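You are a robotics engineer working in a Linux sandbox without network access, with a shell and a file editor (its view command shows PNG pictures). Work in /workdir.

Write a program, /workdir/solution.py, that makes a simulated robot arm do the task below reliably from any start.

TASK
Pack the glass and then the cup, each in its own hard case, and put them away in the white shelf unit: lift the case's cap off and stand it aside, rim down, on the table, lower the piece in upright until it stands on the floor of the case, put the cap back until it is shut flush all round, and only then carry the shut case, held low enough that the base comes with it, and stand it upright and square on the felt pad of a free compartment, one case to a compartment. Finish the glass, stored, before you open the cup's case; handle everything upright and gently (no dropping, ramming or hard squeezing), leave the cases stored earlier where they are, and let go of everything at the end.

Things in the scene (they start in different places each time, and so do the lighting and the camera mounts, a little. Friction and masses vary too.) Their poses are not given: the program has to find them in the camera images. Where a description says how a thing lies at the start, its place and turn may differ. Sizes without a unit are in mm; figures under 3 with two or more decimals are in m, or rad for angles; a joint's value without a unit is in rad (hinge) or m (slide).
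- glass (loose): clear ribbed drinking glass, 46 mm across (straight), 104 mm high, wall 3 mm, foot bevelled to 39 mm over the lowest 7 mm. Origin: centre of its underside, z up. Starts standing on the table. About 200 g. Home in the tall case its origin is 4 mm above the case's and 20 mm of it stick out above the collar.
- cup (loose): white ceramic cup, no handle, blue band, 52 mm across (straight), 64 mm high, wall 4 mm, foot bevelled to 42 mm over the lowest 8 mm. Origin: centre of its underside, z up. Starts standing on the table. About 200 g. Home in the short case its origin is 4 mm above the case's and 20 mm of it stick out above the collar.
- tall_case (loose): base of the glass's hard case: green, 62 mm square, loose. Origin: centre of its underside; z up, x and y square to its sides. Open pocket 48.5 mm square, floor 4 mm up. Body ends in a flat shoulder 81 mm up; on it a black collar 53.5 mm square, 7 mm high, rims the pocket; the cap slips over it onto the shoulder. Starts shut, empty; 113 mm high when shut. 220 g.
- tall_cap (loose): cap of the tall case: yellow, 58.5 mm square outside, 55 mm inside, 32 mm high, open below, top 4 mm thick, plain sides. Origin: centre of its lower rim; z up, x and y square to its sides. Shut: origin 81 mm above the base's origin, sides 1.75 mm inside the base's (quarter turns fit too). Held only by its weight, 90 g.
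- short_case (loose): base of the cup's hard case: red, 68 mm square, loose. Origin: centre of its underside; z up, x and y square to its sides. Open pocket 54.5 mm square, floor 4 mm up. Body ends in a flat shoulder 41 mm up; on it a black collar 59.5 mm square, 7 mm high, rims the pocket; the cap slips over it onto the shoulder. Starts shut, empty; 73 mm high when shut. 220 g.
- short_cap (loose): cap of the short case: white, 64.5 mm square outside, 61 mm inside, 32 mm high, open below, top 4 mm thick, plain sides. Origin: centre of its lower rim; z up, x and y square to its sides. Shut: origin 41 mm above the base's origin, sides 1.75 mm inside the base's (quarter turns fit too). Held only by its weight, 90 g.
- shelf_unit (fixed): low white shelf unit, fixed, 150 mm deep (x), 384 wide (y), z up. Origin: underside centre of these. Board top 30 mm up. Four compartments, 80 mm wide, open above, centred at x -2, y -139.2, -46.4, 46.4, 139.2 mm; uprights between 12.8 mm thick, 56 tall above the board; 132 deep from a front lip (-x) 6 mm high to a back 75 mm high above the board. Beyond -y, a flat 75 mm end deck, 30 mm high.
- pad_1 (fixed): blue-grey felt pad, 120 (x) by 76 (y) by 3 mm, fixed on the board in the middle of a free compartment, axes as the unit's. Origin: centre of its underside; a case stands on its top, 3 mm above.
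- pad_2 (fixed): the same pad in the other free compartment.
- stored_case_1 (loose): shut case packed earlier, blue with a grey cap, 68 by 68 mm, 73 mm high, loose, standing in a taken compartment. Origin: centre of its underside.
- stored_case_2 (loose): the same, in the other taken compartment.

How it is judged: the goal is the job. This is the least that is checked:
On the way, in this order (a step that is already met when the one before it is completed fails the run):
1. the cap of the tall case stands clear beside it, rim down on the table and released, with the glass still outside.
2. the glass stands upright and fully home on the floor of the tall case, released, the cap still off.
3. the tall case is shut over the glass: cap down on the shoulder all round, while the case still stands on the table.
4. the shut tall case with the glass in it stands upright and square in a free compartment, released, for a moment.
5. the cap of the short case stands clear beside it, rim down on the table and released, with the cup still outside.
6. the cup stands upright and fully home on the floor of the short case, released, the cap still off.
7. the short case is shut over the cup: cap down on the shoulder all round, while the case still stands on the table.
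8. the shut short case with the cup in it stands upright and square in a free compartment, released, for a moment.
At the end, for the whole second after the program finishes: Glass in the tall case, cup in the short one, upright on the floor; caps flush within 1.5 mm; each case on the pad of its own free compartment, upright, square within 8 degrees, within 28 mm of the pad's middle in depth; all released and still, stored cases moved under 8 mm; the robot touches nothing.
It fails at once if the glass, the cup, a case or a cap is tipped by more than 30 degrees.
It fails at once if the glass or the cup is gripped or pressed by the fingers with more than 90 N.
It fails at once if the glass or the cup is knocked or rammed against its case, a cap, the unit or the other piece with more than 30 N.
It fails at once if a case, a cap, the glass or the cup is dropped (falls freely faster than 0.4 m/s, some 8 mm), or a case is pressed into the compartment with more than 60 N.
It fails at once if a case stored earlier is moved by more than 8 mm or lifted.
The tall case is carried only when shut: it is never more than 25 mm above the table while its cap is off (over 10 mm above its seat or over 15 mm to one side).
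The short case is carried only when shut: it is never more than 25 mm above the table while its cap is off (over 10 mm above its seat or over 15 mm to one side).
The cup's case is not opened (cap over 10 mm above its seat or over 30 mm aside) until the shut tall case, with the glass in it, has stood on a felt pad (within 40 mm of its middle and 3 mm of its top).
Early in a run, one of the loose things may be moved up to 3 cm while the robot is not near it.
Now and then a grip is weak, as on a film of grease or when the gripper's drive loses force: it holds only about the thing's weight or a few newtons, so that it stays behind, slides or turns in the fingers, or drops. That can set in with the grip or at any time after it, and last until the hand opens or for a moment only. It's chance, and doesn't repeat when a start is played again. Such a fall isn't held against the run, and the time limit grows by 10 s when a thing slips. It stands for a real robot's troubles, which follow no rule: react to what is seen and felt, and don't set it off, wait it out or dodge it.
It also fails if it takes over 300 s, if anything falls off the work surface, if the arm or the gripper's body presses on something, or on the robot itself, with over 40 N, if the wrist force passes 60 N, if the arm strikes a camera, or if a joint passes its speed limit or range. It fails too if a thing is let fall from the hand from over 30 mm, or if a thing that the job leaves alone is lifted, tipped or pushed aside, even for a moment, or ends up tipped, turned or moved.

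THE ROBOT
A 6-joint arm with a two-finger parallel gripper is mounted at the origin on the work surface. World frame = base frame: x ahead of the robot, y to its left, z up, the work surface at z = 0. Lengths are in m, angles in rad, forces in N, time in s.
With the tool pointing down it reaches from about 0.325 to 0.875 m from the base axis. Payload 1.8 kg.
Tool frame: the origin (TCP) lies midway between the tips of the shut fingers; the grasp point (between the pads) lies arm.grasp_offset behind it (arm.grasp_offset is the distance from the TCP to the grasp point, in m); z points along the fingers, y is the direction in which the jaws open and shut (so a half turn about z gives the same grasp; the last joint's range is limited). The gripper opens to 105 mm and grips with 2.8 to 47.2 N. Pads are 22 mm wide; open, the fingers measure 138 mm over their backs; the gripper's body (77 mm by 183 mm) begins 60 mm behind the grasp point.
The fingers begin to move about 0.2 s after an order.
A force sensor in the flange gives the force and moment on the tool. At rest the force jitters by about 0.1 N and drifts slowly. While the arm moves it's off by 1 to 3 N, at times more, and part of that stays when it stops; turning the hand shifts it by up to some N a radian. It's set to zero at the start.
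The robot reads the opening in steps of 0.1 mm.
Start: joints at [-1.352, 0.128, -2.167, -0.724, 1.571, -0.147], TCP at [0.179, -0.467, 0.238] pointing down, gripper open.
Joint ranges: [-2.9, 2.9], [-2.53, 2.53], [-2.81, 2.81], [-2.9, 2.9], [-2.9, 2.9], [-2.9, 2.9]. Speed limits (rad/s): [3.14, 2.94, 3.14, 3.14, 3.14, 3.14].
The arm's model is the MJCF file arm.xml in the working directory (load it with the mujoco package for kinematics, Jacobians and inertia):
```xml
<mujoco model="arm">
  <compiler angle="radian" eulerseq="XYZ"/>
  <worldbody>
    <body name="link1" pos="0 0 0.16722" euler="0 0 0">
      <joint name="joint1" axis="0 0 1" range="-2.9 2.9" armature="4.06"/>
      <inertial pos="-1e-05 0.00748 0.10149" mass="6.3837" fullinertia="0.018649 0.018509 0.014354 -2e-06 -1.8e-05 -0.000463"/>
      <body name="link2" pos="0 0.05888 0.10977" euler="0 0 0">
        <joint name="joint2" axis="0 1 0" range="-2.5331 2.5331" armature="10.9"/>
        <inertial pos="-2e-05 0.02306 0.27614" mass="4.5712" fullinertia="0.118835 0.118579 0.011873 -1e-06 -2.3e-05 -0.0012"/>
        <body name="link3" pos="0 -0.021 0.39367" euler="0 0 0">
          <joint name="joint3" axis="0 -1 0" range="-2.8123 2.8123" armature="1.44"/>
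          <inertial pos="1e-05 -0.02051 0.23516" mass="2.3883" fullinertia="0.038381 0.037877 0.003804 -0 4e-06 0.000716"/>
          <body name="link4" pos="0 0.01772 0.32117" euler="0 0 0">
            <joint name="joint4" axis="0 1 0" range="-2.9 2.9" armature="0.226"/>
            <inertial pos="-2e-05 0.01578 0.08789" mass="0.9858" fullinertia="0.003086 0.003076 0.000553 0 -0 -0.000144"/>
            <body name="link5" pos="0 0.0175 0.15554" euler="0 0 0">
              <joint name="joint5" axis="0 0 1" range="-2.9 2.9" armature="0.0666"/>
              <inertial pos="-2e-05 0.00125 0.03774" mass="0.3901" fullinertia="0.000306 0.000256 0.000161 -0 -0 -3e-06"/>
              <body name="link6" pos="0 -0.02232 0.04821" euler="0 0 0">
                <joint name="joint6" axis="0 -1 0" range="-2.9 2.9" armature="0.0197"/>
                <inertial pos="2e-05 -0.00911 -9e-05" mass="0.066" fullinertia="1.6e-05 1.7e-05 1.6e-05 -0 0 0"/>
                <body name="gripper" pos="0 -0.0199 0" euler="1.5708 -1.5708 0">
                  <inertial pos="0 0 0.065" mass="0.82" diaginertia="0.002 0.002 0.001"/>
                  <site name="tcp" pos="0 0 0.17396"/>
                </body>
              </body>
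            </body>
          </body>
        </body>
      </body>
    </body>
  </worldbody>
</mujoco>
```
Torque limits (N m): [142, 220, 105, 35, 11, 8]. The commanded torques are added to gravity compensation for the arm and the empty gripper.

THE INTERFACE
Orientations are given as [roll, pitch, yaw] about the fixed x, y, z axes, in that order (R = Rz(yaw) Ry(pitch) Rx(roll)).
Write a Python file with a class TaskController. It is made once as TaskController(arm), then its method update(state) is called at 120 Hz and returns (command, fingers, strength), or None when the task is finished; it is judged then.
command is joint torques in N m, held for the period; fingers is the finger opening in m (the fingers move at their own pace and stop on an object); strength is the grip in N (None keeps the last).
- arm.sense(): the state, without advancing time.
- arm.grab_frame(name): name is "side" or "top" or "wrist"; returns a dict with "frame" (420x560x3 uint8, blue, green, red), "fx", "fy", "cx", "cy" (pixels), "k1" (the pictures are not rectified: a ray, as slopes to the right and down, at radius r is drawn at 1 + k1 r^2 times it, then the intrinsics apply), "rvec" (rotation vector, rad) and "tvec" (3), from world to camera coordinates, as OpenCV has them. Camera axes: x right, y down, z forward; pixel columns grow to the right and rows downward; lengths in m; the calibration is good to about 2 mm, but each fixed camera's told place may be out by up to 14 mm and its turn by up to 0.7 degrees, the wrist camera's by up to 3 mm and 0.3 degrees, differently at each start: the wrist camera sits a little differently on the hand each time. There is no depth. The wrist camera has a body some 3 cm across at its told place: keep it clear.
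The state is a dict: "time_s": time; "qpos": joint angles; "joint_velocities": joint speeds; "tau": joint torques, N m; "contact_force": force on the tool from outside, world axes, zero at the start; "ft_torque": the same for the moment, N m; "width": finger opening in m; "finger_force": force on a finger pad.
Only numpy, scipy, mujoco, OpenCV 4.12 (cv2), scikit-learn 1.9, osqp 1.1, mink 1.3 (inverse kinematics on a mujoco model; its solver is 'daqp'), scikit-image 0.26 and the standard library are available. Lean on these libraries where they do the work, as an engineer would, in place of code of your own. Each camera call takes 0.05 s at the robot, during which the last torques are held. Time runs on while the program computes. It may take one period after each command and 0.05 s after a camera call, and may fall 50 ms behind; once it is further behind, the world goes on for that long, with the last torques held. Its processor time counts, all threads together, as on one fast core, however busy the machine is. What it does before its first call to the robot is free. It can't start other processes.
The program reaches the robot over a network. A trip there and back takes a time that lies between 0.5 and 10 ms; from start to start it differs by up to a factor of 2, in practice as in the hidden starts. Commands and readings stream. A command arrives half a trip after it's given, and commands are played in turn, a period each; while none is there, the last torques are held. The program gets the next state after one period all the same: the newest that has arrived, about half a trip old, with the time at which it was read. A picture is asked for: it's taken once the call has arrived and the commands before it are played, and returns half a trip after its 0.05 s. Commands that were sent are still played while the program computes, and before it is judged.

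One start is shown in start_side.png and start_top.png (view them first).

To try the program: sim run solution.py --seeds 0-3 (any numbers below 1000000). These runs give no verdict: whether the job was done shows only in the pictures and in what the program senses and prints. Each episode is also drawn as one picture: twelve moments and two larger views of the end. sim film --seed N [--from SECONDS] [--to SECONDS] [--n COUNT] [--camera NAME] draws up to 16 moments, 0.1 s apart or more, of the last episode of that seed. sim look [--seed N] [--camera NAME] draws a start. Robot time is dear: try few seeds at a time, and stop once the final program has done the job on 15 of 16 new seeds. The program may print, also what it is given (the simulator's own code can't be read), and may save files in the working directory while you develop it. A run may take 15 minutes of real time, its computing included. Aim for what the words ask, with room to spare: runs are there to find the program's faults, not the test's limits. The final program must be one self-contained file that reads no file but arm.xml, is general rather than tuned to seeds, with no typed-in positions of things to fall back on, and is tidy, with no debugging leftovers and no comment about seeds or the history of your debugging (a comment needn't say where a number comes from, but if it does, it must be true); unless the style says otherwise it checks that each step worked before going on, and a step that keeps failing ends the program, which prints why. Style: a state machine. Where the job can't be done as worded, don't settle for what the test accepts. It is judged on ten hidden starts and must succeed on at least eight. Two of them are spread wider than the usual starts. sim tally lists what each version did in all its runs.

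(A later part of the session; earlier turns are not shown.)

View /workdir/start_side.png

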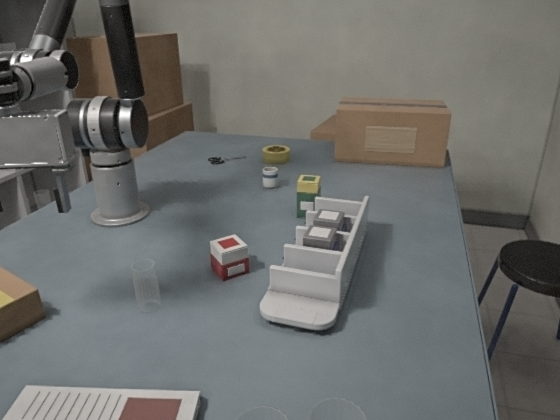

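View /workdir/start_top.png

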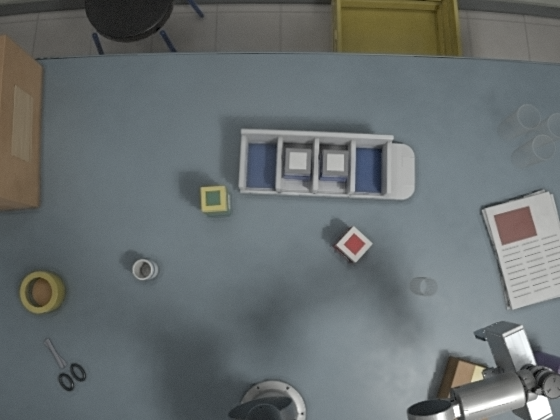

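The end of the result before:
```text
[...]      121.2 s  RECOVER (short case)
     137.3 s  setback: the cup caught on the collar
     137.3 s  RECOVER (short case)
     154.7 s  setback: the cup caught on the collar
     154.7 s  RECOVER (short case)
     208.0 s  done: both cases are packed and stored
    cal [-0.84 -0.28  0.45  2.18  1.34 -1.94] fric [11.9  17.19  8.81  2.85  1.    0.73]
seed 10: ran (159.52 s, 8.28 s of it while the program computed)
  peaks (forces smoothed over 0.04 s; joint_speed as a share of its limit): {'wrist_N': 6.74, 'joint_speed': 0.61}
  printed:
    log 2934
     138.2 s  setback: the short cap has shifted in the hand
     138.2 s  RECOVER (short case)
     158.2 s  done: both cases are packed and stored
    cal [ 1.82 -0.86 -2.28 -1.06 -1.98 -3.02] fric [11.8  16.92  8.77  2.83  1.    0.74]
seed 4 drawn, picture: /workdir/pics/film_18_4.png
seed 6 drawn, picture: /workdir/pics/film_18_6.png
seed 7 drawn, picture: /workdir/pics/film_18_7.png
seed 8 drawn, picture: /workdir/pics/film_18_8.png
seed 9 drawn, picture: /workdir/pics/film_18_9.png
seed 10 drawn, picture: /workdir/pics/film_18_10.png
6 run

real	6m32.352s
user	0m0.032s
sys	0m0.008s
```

```bash
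cd /workdir; python - <<'E'
exec(open('dev/lib.py').read())
L,F,M=load('8009');msgs(M,15,20);frames(F,[0]+list(range(6,14)))
L,F,M=load('1495');msgs([m for m in M if 'None' not in m[1]],110,180);trace(L,115,178)
L,F,M=load('2870');msgs([m for m in M if 'None' not in m[1]],130,150)
E
cp m.png m7.png; python - <<'E'
exec(open('dev/lib.py').read())
L,F,M=load('1495');i=[k for k,f in enumerate(F) if f['t']>128][0];frames(F,range(i,i+12))
E
```

View /workdir/m7.png

View /workdir/m.png

View /workdir/p.png

```text
  19.2     match short cap [6, 7, 8, 9, 10, 11, 12, 13] near [ 337.76 -355.3    41.  ] -> [ 336.49 -352.51   41.     63.63] tilt [0. 0.] sup 1.00 n 168
  19.2     match tall cap [6, 7, 8, 9, 10, 11, 12, 13] near [ 379.46 -211.59   81.  ] -> [ 379.49 -211.59   81.     33.65] tilt [0. 0.] sup 1.00 n 112
  19.2     match cup [6, 7, 8, 9, 10, 11, 12, 13] near [490. 190.   0.] -> [490.4  189.35   0.     0.  ] tilt [0. 0.] sup 0.97 n 424
  19.2     match cup [6, 7, 8, 9, 10, 11, 12, 13] near [450. 216.   0.] -> None
  19.2     match cup [6, 7, 8, 9, 10, 11, 12, 13] near [444. 178.   0.] -> None
  19.2     match cup [6, 7, 8, 9, 10, 11, 12, 13] near [488. 142.   0.] -> None
  19.2     match cup [6, 7, 8, 9, 10, 11, 12, 13] near [ 514. -100.    0.] -> None
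  19.2     match cup [6, 7, 8, 9, 10, 11, 12, 13] near [522.  22.   0.] -> None
  19.2     match glass [6, 7, 8, 9, 10, 11, 12, 13] near [458. 234.   0.] -> None
  19.2     match glass [6, 7, 8, 9, 10, 11, 12, 13] near [418. 226.   0.] -> None
  19.2     match glass [6, 7, 8, 9, 10, 11, 12, 13] near [ 506. -302.    0.] -> None
  19.2     match glass [6, 7, 8, 9, 10, 11, 12, 13] near [500. 244.   0.] -> None
  19.2     match glass [6, 7, 8, 9, 10, 11, 12, 13] near [ 460. -180.    0.] -> None
  19.2     match glass [6, 7, 8, 9, 10, 11, 12, 13] near [448. 102.   0.] -> None
  19.2 setback: the glass is nowhere to be seen standing on the table
  19.2 SPOT (tall case)
 110.3     lower to -3.0 touched True at 0.00
 113.8     match short cap [50, 51] near [384.55 -35.42   0.  ] -> [384.8  -35.5    0.    84.72] tilt [0. 0.] sup 0.88 n 98
 113.8 CHECK (short case)
 115.8     match short case [52, 53] near [427.65 108.3    0.  ] -> [427.79 108.29   0.    25.09] tilt [0. 0.] sup 0.81 n 79
 115.8 LOAD (short case)
 118.2     match cup [54, 55] near [ 535.66 -100.13    0.  ] -> [ 535.69 -100.15    0.      0.  ] tilt [0. 0.] sup 0.75 n 144
 118.2     match cup [54, 55] near [ 535.69 -100.15    0.  ] -> [ 535.69 -100.15    0.      0.  ] tilt [0. 0.] sup 0.75 n 144
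 120.8     sight cup [56] [ -0.26   0.08 -48.71   0.     0.     0.  ] sup 0.75 n 56 w 52.3 ff 14.0 off [ -0.03   0.   -48.     0.  ]
 121.2 setback: the cup slipped from the fingers
 121.2 RECOVER (short case)
 122.4 CHECK (short case)
 124.5     match short case [57, 58] near [427.79 108.29   0.  ] -> [427.74 108.37   0.    25.18] tilt [0. 0.] sup 0.83 n 81
 124.5 LOAD (short case)
 126.9     match cup [59, 60] near [ 535.94 -100.22    0.  ] -> [536.   -99.96   0.     0.  ] tilt [0. 0.] sup 0.74 n 142
 126.9     match cup [59, 60] near [536.   -99.96   0.  ] -> [536.   -99.96   0.     0.  ] tilt [0. 0.] sup 0.74 n 142
 129.4     sight cup [61] [ -0.12   0.21 -48.33   0.     0.     0.  ] sup 0.71 n 52 w 50.6 ff 14.0 off [  0.03   0.   -47.97   0.  ]
 130.3     sight cup [62] [ -0.18   0.21 -48.38   0.     0.     0.  ] sup 0.70 n 51 w 50.6 ff 14.0 off [  0.03   0.   -47.97   0.  ]
 135.0     sight cup [63] [ -0.1    0.22 -48.29   0.     0.     0.  ] sup 0.77 n 56 w 50.6 ff 14.0 off [  0.03   0.   -47.97   0.  ]
 135.0     match short case [63] near [427.74 108.37   0.  ] -> [425.91 111.99   0.    24.98] tilt [0. 0.] sup 0.96 n 54
 137.3     lower to 38.0 touched True at 41.49
 137.3 setback: the cup caught on the collar
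 137.3 RECOVER (short case)
 140.5     lower to 25.0 touched False at 24.97
 142.1     lower to -3.0 touched True at -0.07
 143.2 CHECK (short case)
 145.0     match cup [64, 65] near [360.66  80.13   0.  ] -> [360.46  80.31   0.     0.  ] tilt [0. 0.] sup 0.80 n 130
 145.0     match short cap [64, 65] near [384.8 -35.5   0. ] -> [384.42 -35.31   0.    84.77] tilt [0. 0.] sup 0.93 n 51
 145.0     match short case [64, 65] near [425.91 111.99   0.  ] -> [427.62 108.35   0.    25.19] tilt [0. 0.] sup 0.80 n 78
 145.0 LOAD (short case)
 147.8     match cup [66, 67] near [360.46  80.31   0.  ] -> [360.73  80.24   0.     0.  ] tilt [0. 0.] sup 0.72 n 138
 147.8     match short cap [66, 67] near [384.42 -35.31   0.  ] -> [384.46 -35.33   0.    84.9 ] tilt [0. 0.] sup 1.00 n 112
 147.8     match cup [66, 67] near [360.73  80.24   0.  ] -> [360.73  80.24   0.     0.  ] tilt [0. 0.] sup 0.73 n 141
 150.2     sight cup [68] [ -0.59  -0.03 -48.8    0.     0.     0.  ] sup 0.74 n 53 w 51.3 ff 14.0 off [ -0.21   0.   -48.02   0.  ]
 151.1     sight cup [69] [ -0.55  -0.   -48.72   0.     0.     0.  ] sup 0.72 n 52 w 51.3 ff 14.0 off [ -0.21   0.   -48.02   0.  ]
 152.2     sight cup [70] [ -0.57   0.07 -48.8    0.     0.     0.  ] sup 0.78 n 57 w 51.3 ff 14.0 off [ -0.21   0.   -48.02   0.  ]
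 152.2     match short case [70] near [427.62 108.35   0.  ] -> [425.94 111.98   0.    25.02] tilt [0. 0.] sup 0.95 n 53
 154.7     lower to 38.0 touched True at 41.59
 154.7 setback: the cup caught on the collar
 154.7 RECOVER (short case)
 160.1     lower to -3.0 touched True at -0.06
 161.2 CHECK (short case)
 162.9     match cup [71, 72] near [360.72  80.09   0.  ] -> [360.47  80.21   0.     0.  ] tilt [0. 0.] sup 0.81 n 132
 162.9     match short cap [71, 72] near [384.46 -35.33   0.  ] -> [384.41 -35.32   0.    84.85] tilt [0. 0.] sup 0.93 n 50
 162.9     match short case [71, 72] near [425.94 111.98   0.  ] -> [425.94 111.95   0.    24.89] tilt [0. 0.] sup 0.78 n 76
 162.9 LOAD (short case)
 165.8     match cup [73, 74] near [360.47  80.21   0.  ] -> [360.69  80.24   0.     0.  ] tilt [0. 0.] sup 0.74 n 143
 165.8     match short cap [73, 74] near [384.41 -35.32   0.  ] -> [384.47 -35.34   0.    84.95] tilt [0. 0.] sup 1.00 n 112
 165.8     match cup [73, 74] near [360.69  80.24   0.  ] -> [360.7   80.24   0.     0.  ] tilt [0. 0.] sup 0.76 n 145
 168.2     sight cup [75] [ -0.43  -0.1  -48.58   0.     0.     0.  ] sup 0.71 n 54 w 52.0 ff 14.0 off [ -0.17   0.   -48.03   0.  ]
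 169.1     sight cup [76] [ -0.4   -0.07 -48.5    0.     0.     0.  ] sup 0.77 n 58 w 52.0 ff 14.0 off [ -0.17   0.   -48.03   0.  ]
 170.2     sight cup [77] [ -0.41   0.09 -48.54   0.     0.     0.  ] sup 0.76 n 57 w 52.0 ff 14.0 off [ -0.17   0.   -48.03   0.  ]
 170.2     match short case [77] near [425.94 111.95   0.  ] -> [427.61 108.45   0.    25.01] tilt [0. 0.] sup 0.80 n 45
 172.9     lower to 38.0 touched False at 38.04
 174.1     lower to 8.0 touched False at 7.96
 174.9     lower to 1.0 touched True at 4.00
 176.0 CHECK (short case)
 177.7     match short cap [78, 79] near [384.47 -35.34   0.  ] -> [384.42 -35.31   0.    84.86] tilt [0. 0.] sup 0.97 n 57
 177.7     match short case [78, 79] near [427.61 108.45   0.  ] -> [427.58 108.54   0.    25.18] tilt [0. 0.] sup 0.80 n 78
 177.7     match cup [78, 79] near [427.58 108.54   4.  ] -> [427.53 108.58   3.61   0.  ] tilt [0. 0.] sup 0.92 n 176
 177.7 SHUT (short case)
 130.2     lower to 1.0 touched True at 4.01
 131.3 CHECK (short case)
 133.0     match short cap [60, 61] near [469.13 275.12   0.  ] -> [469.12 275.1    0.    30.07] tilt [0. 0.] sup 1.00 n 112
 133.0     match short case [60, 61] near [367.19 385.01   0.  ] -> [367.12 385.09   0.    60.71] tilt [0. 0.] sup 0.81 n 79
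 133.0     match cup [60, 61] near [367.12 385.09   4.  ] -> [367.09 385.05   3.9    0.  ] tilt [0. 0.] sup 0.84 n 162
 133.0 SHUT (short case)
 135.3     match short cap [62, 63] near [469.12 275.1    0.  ] -> [469.32 275.02   0.    30.12] tilt [0. 0.] sup 1.00 n 112
 135.3     match short cap [62, 63] near [469.32 275.02   0.  ] -> [469.32 275.03   0.    30.12] tilt [0. 0.] sup 1.00 n 112
 138.0     sight short cap [64] [ -0.67  -0.3  -10.51   0.19  -0.34   0.54] sup 1.00 n 56 w 64.4 ff 14.0 off [-0.09  0.   -9.95  0.  ]
 138.7 setback: the short cap slipped from the fingers
 138.7 RECOVER (short case)
 139.9 CHECK (short case)
 141.9     match short cap [65, 66] near [469.25 275.02   0.  ] -> [469.18 275.17   0.    30.06] tilt [0. 0.] sup 1.00 n 112
 141.9     match short case [65, 66] near [367.12 385.09   0.  ] -> [367.1  385.04   0.    60.75] tilt [0. 0.] sup 0.82 n 80
 141.9     match cup [65, 66] near [367.1  385.04   4.  ] -> [367.09 385.02   3.82   0.  ] tilt [0. 0.] sup 0.85 n 164
 141.9 SHUT (short case)
 144.3     match short cap [67, 68] near [469.18 275.17   0.  ] -> [469.38 275.08   0.    30.1 ] tilt [0. 0.] sup 1.00 n 112
 144.3     match short cap [67, 68] near [469.38 275.08   0.  ] -> [469.38 275.08   0.    30.1 ] tilt [0. 0.] sup 1.00 n 112
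 146.9     sight short cap [69] [ -0.75  -0.31 -10.57   0.25  -0.32   0.61] sup 1.00 n 56 w 64.4 ff 14.0 off [ -0.13   0.   -10.01   0.  ]
 147.7     sight short cap [70] [ -0.76  -0.3  -10.58   0.26  -0.32   0.62] sup 1.00 n 56 w 64.4 ff 14.0 off [ -0.13   0.   -10.01   0.  ]
 149.6     sight short cap [71] [ -0.65  -0.26 -10.54   0.32  -0.2    0.48] sup 1.00 n 56 w 64.4 ff 14.0 off [ -0.13   0.   -10.01   4.53]
 149.6     match short case [71] near [367.1  385.04   0.  ] -> [367.23 385.05   0.    60.53] tilt [0. 0.] sup 0.93 n 52
```

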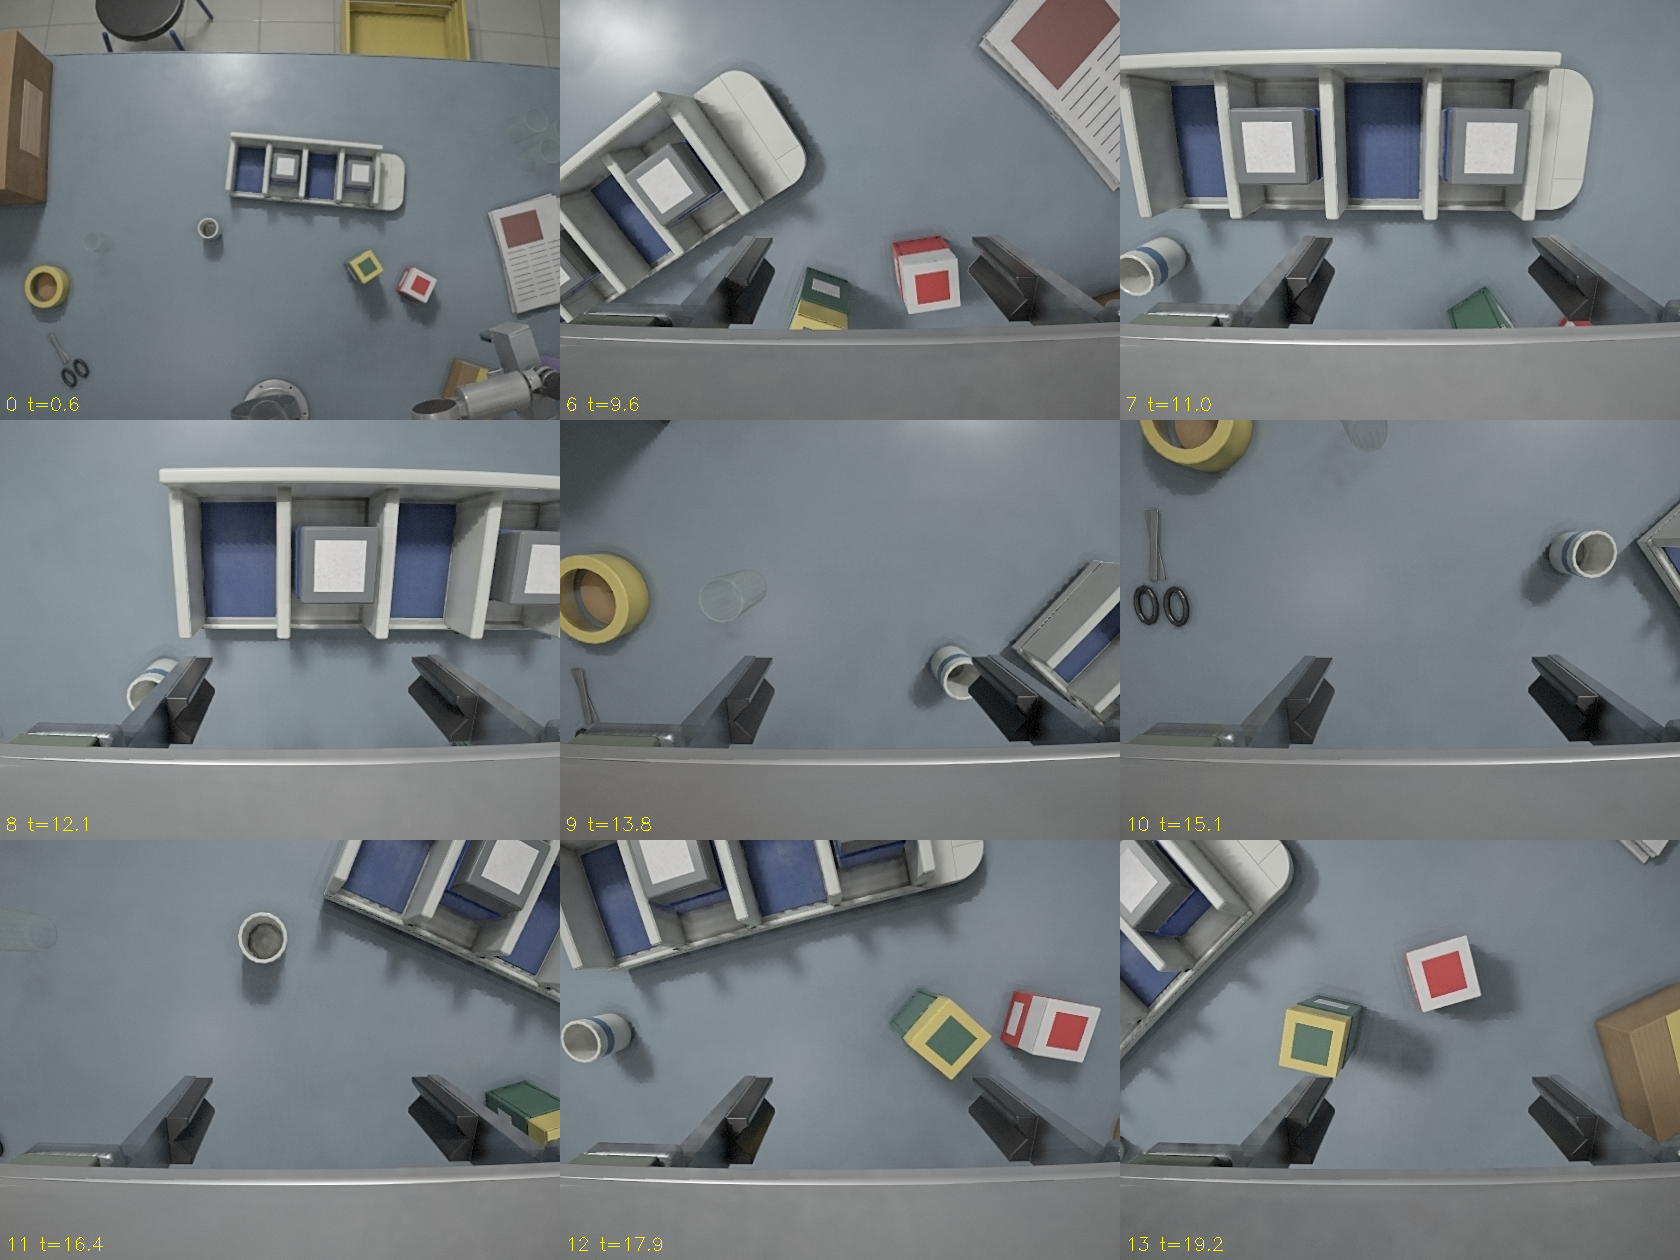

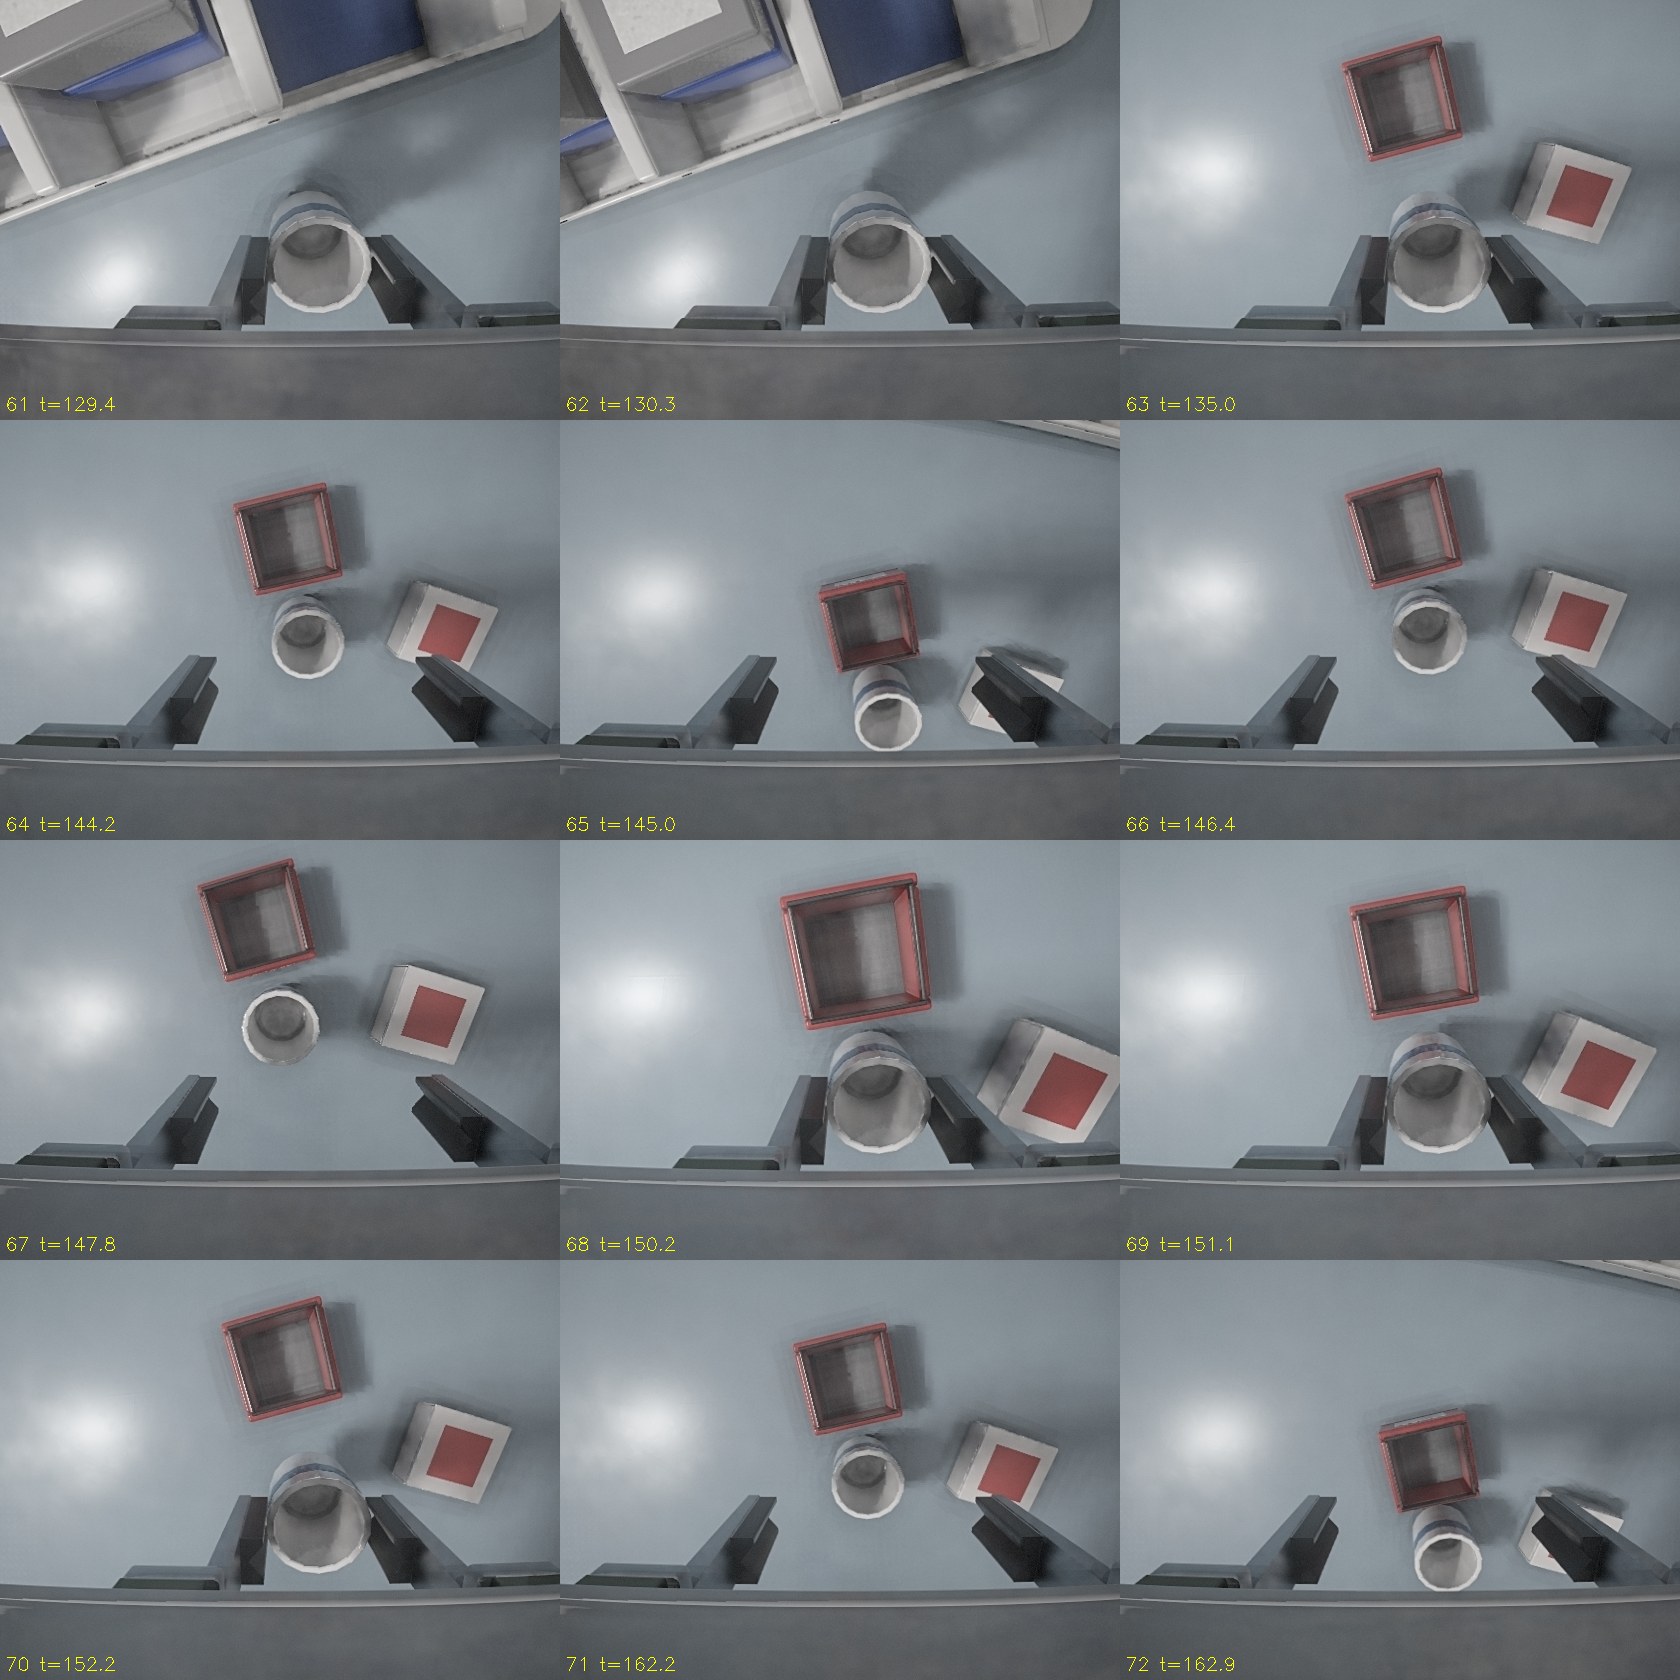

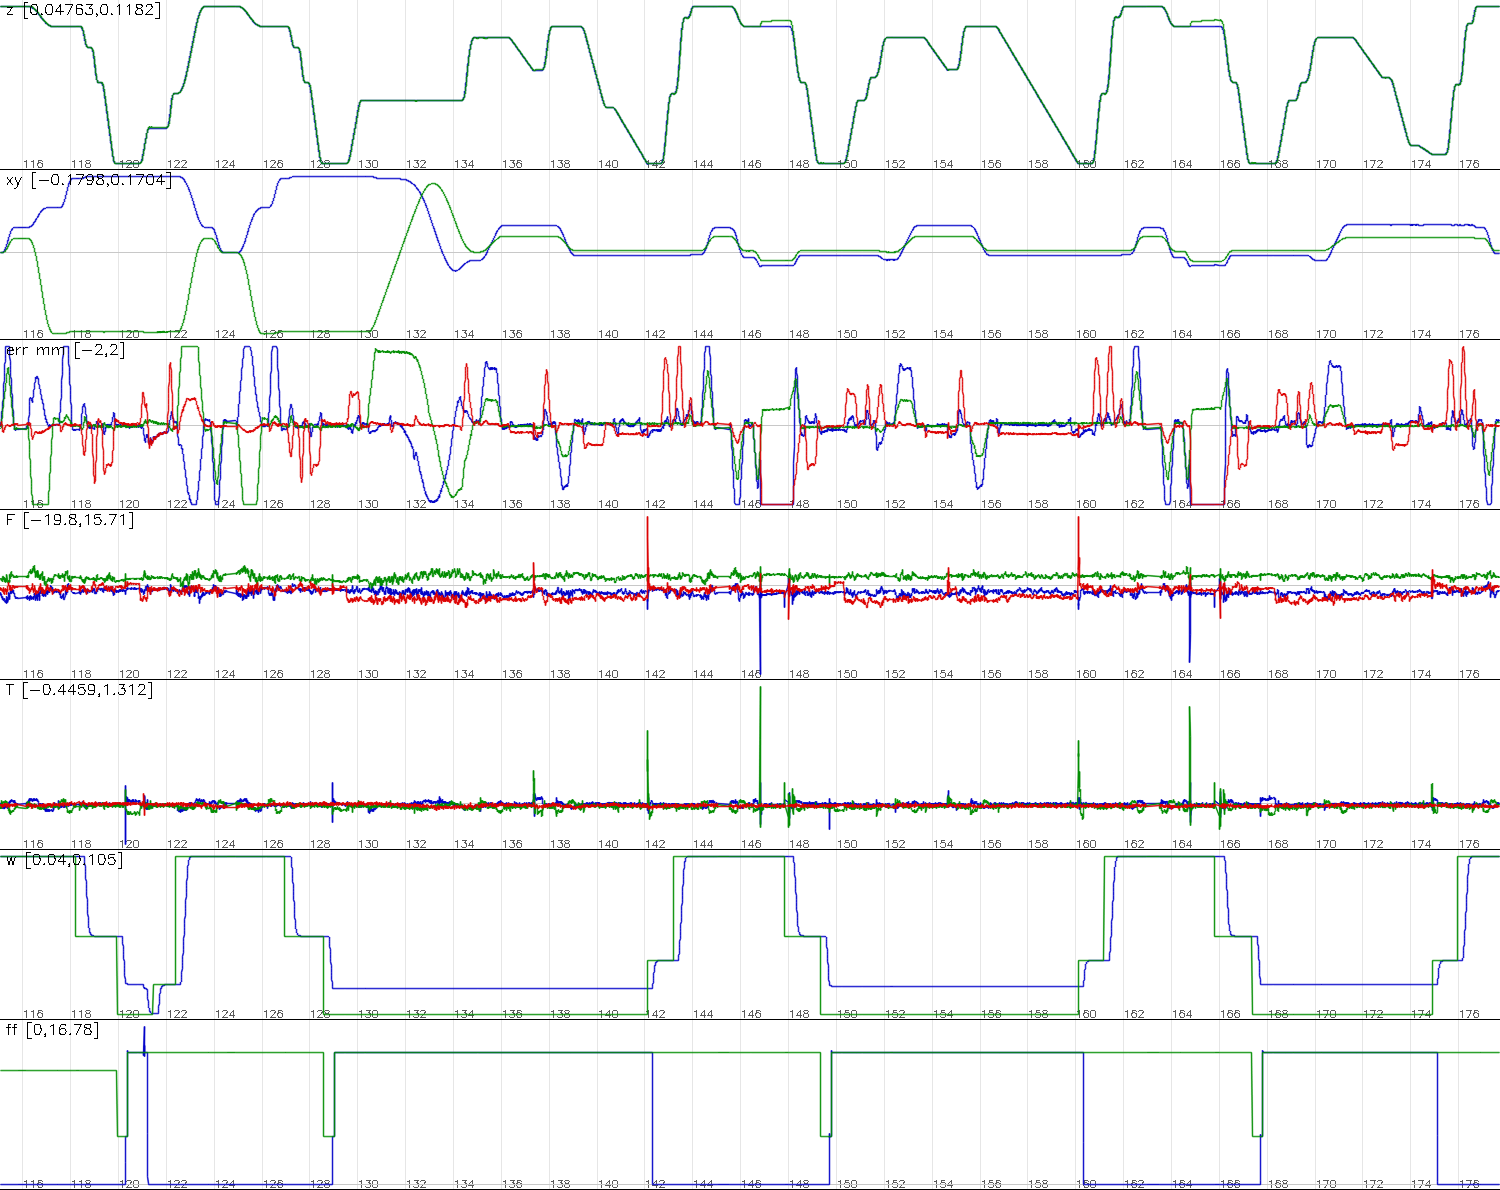

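```bash
cd /workdir; python - <<'E'
exec(open('dev/lib.py').read())
T,th=things()
L,F,M=load('1495')
for t in (146.3,146.6,147.5,148.1,150): r=L[L[:,0]>t][0];print(r[0],r[1:5],np.hypot(*r[1:3]),r[25:31].round(3).tolist(),r[19:25]*1e3,r[9:12])
print(L[:,25:31].min(0),L[:,25:31].max(0))
S=Servo();S.start(L[0,25:31])
for z in (.01,.05,.1,.15,.2,.25):
    o=[]
    for r in (.33,.35,.37,.8,.85):
        S.pose=np.array([r,0,z,0]);q=np.array([0,.3,-2.1,-.8,1.57,0])
        for _ in range(12): q=q+.3*(S.solve(q)-q)
        o.append(S.solve(q)[1:4])
    print(z,*o)
b=th['short case'];v=view(F[63])
sheet([crop(v,b.outline,np.array(p),size=560) for p in ([.42591,.11199,0,.436],[.4277,.10837,0,.438])]+[crop(view(F[77]),b.outline,np.array([.4277,.10837,0,.438]),size=560)])
E
```

View /workdir/m.png

```text
146.3083 [0.36 0.08 0.11 0.17] 0.3643009176800383 [0.018, 0.356, -2.736, -1.522, 1.571, -0.157] [0.11 0.05 0.5  0.66 0.02 0.53] [-1.76  1.94  0.42]
146.6083 [0.35 0.08 0.11 0.17] 0.36098083180773716 [0.013, 0.356, -2.743, -1.528, 1.571, -0.157] [-0.43 -0.25 -0.58 -0.44 -0.06 -4.44] [-0.84  1.76 -0.76]
147.5083 [0.33 0.06 0.11 0.17] 0.33500000000000013 [-0.047, 0.356, -2.812, -1.611, 1.571, -0.222] [  0.03  -0.08 -16.77  -3.08  -0.02   1.59] [-1.68  2.57 -0.89]
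148.1083 [0.33 0.06 0.11 0.18] 0.3359281096301664 [-0.046, 0.358, -2.812, -1.613, 1.571, -0.223] [  0.36   0.32 -15.45  -2.73   0.02   1.36] [-1.54  1.64 -0.46]
150.0083 [0.36 0.08 0.05 0.26] 0.36954388551839823 [0.02, 0.744, -2.741, -1.915, 1.571, -0.243] [-0.14 -0.16 -0.22  0.3   0.01  1.21] [-1.52  1.95  0.76]
[-1.35 -0.07 -2.81 -2.06  1.57 -1.66] [ 0.58  0.92 -1.62 -0.61  1.57  1.7 ]
0.01 [ 1.15 -2.84 -2.42] [ 1.04 -2.78 -2.24] [ 0.96 -2.72 -2.11] [ 1.13 -1.18 -0.74] [ 1.25 -0.9  -0.58]
0.05 [ 0.87 -2.88 -2.18] [ 0.79 -2.81 -2.02] [ 0.73 -2.74 -1.9 ] [ 1.06 -1.19 -0.68] [ 1.18 -0.91 -0.52]
0.1 [ 0.44 -2.86 -1.72] [ 0.42 -2.79 -1.64] [ 0.41 -2.73 -1.57] [ 0.98 -1.19 -0.6 ] [ 1.11 -0.9  -0.44]
0.15 [ 0.04 -2.78 -1.24] [ 0.08 -2.72 -1.23] [ 0.12 -2.67 -1.22] [ 0.91 -1.16 -0.5 ] [ 1.05 -0.87 -0.34]
0.2 [-0.23 -2.67 -0.86] [-0.16 -2.62 -0.89] [-0.1  -2.58 -0.9 ] [ 0.85 -1.11 -0.39] [ 1.   -0.81 -0.23]
0.25 [-0.4  -2.54 -0.57] [-0.32 -2.5  -0.61] [-0.25 -2.46 -0.64] [ 0.8  -1.03 -0.27] [ 0.97 -0.71 -0.11]
```

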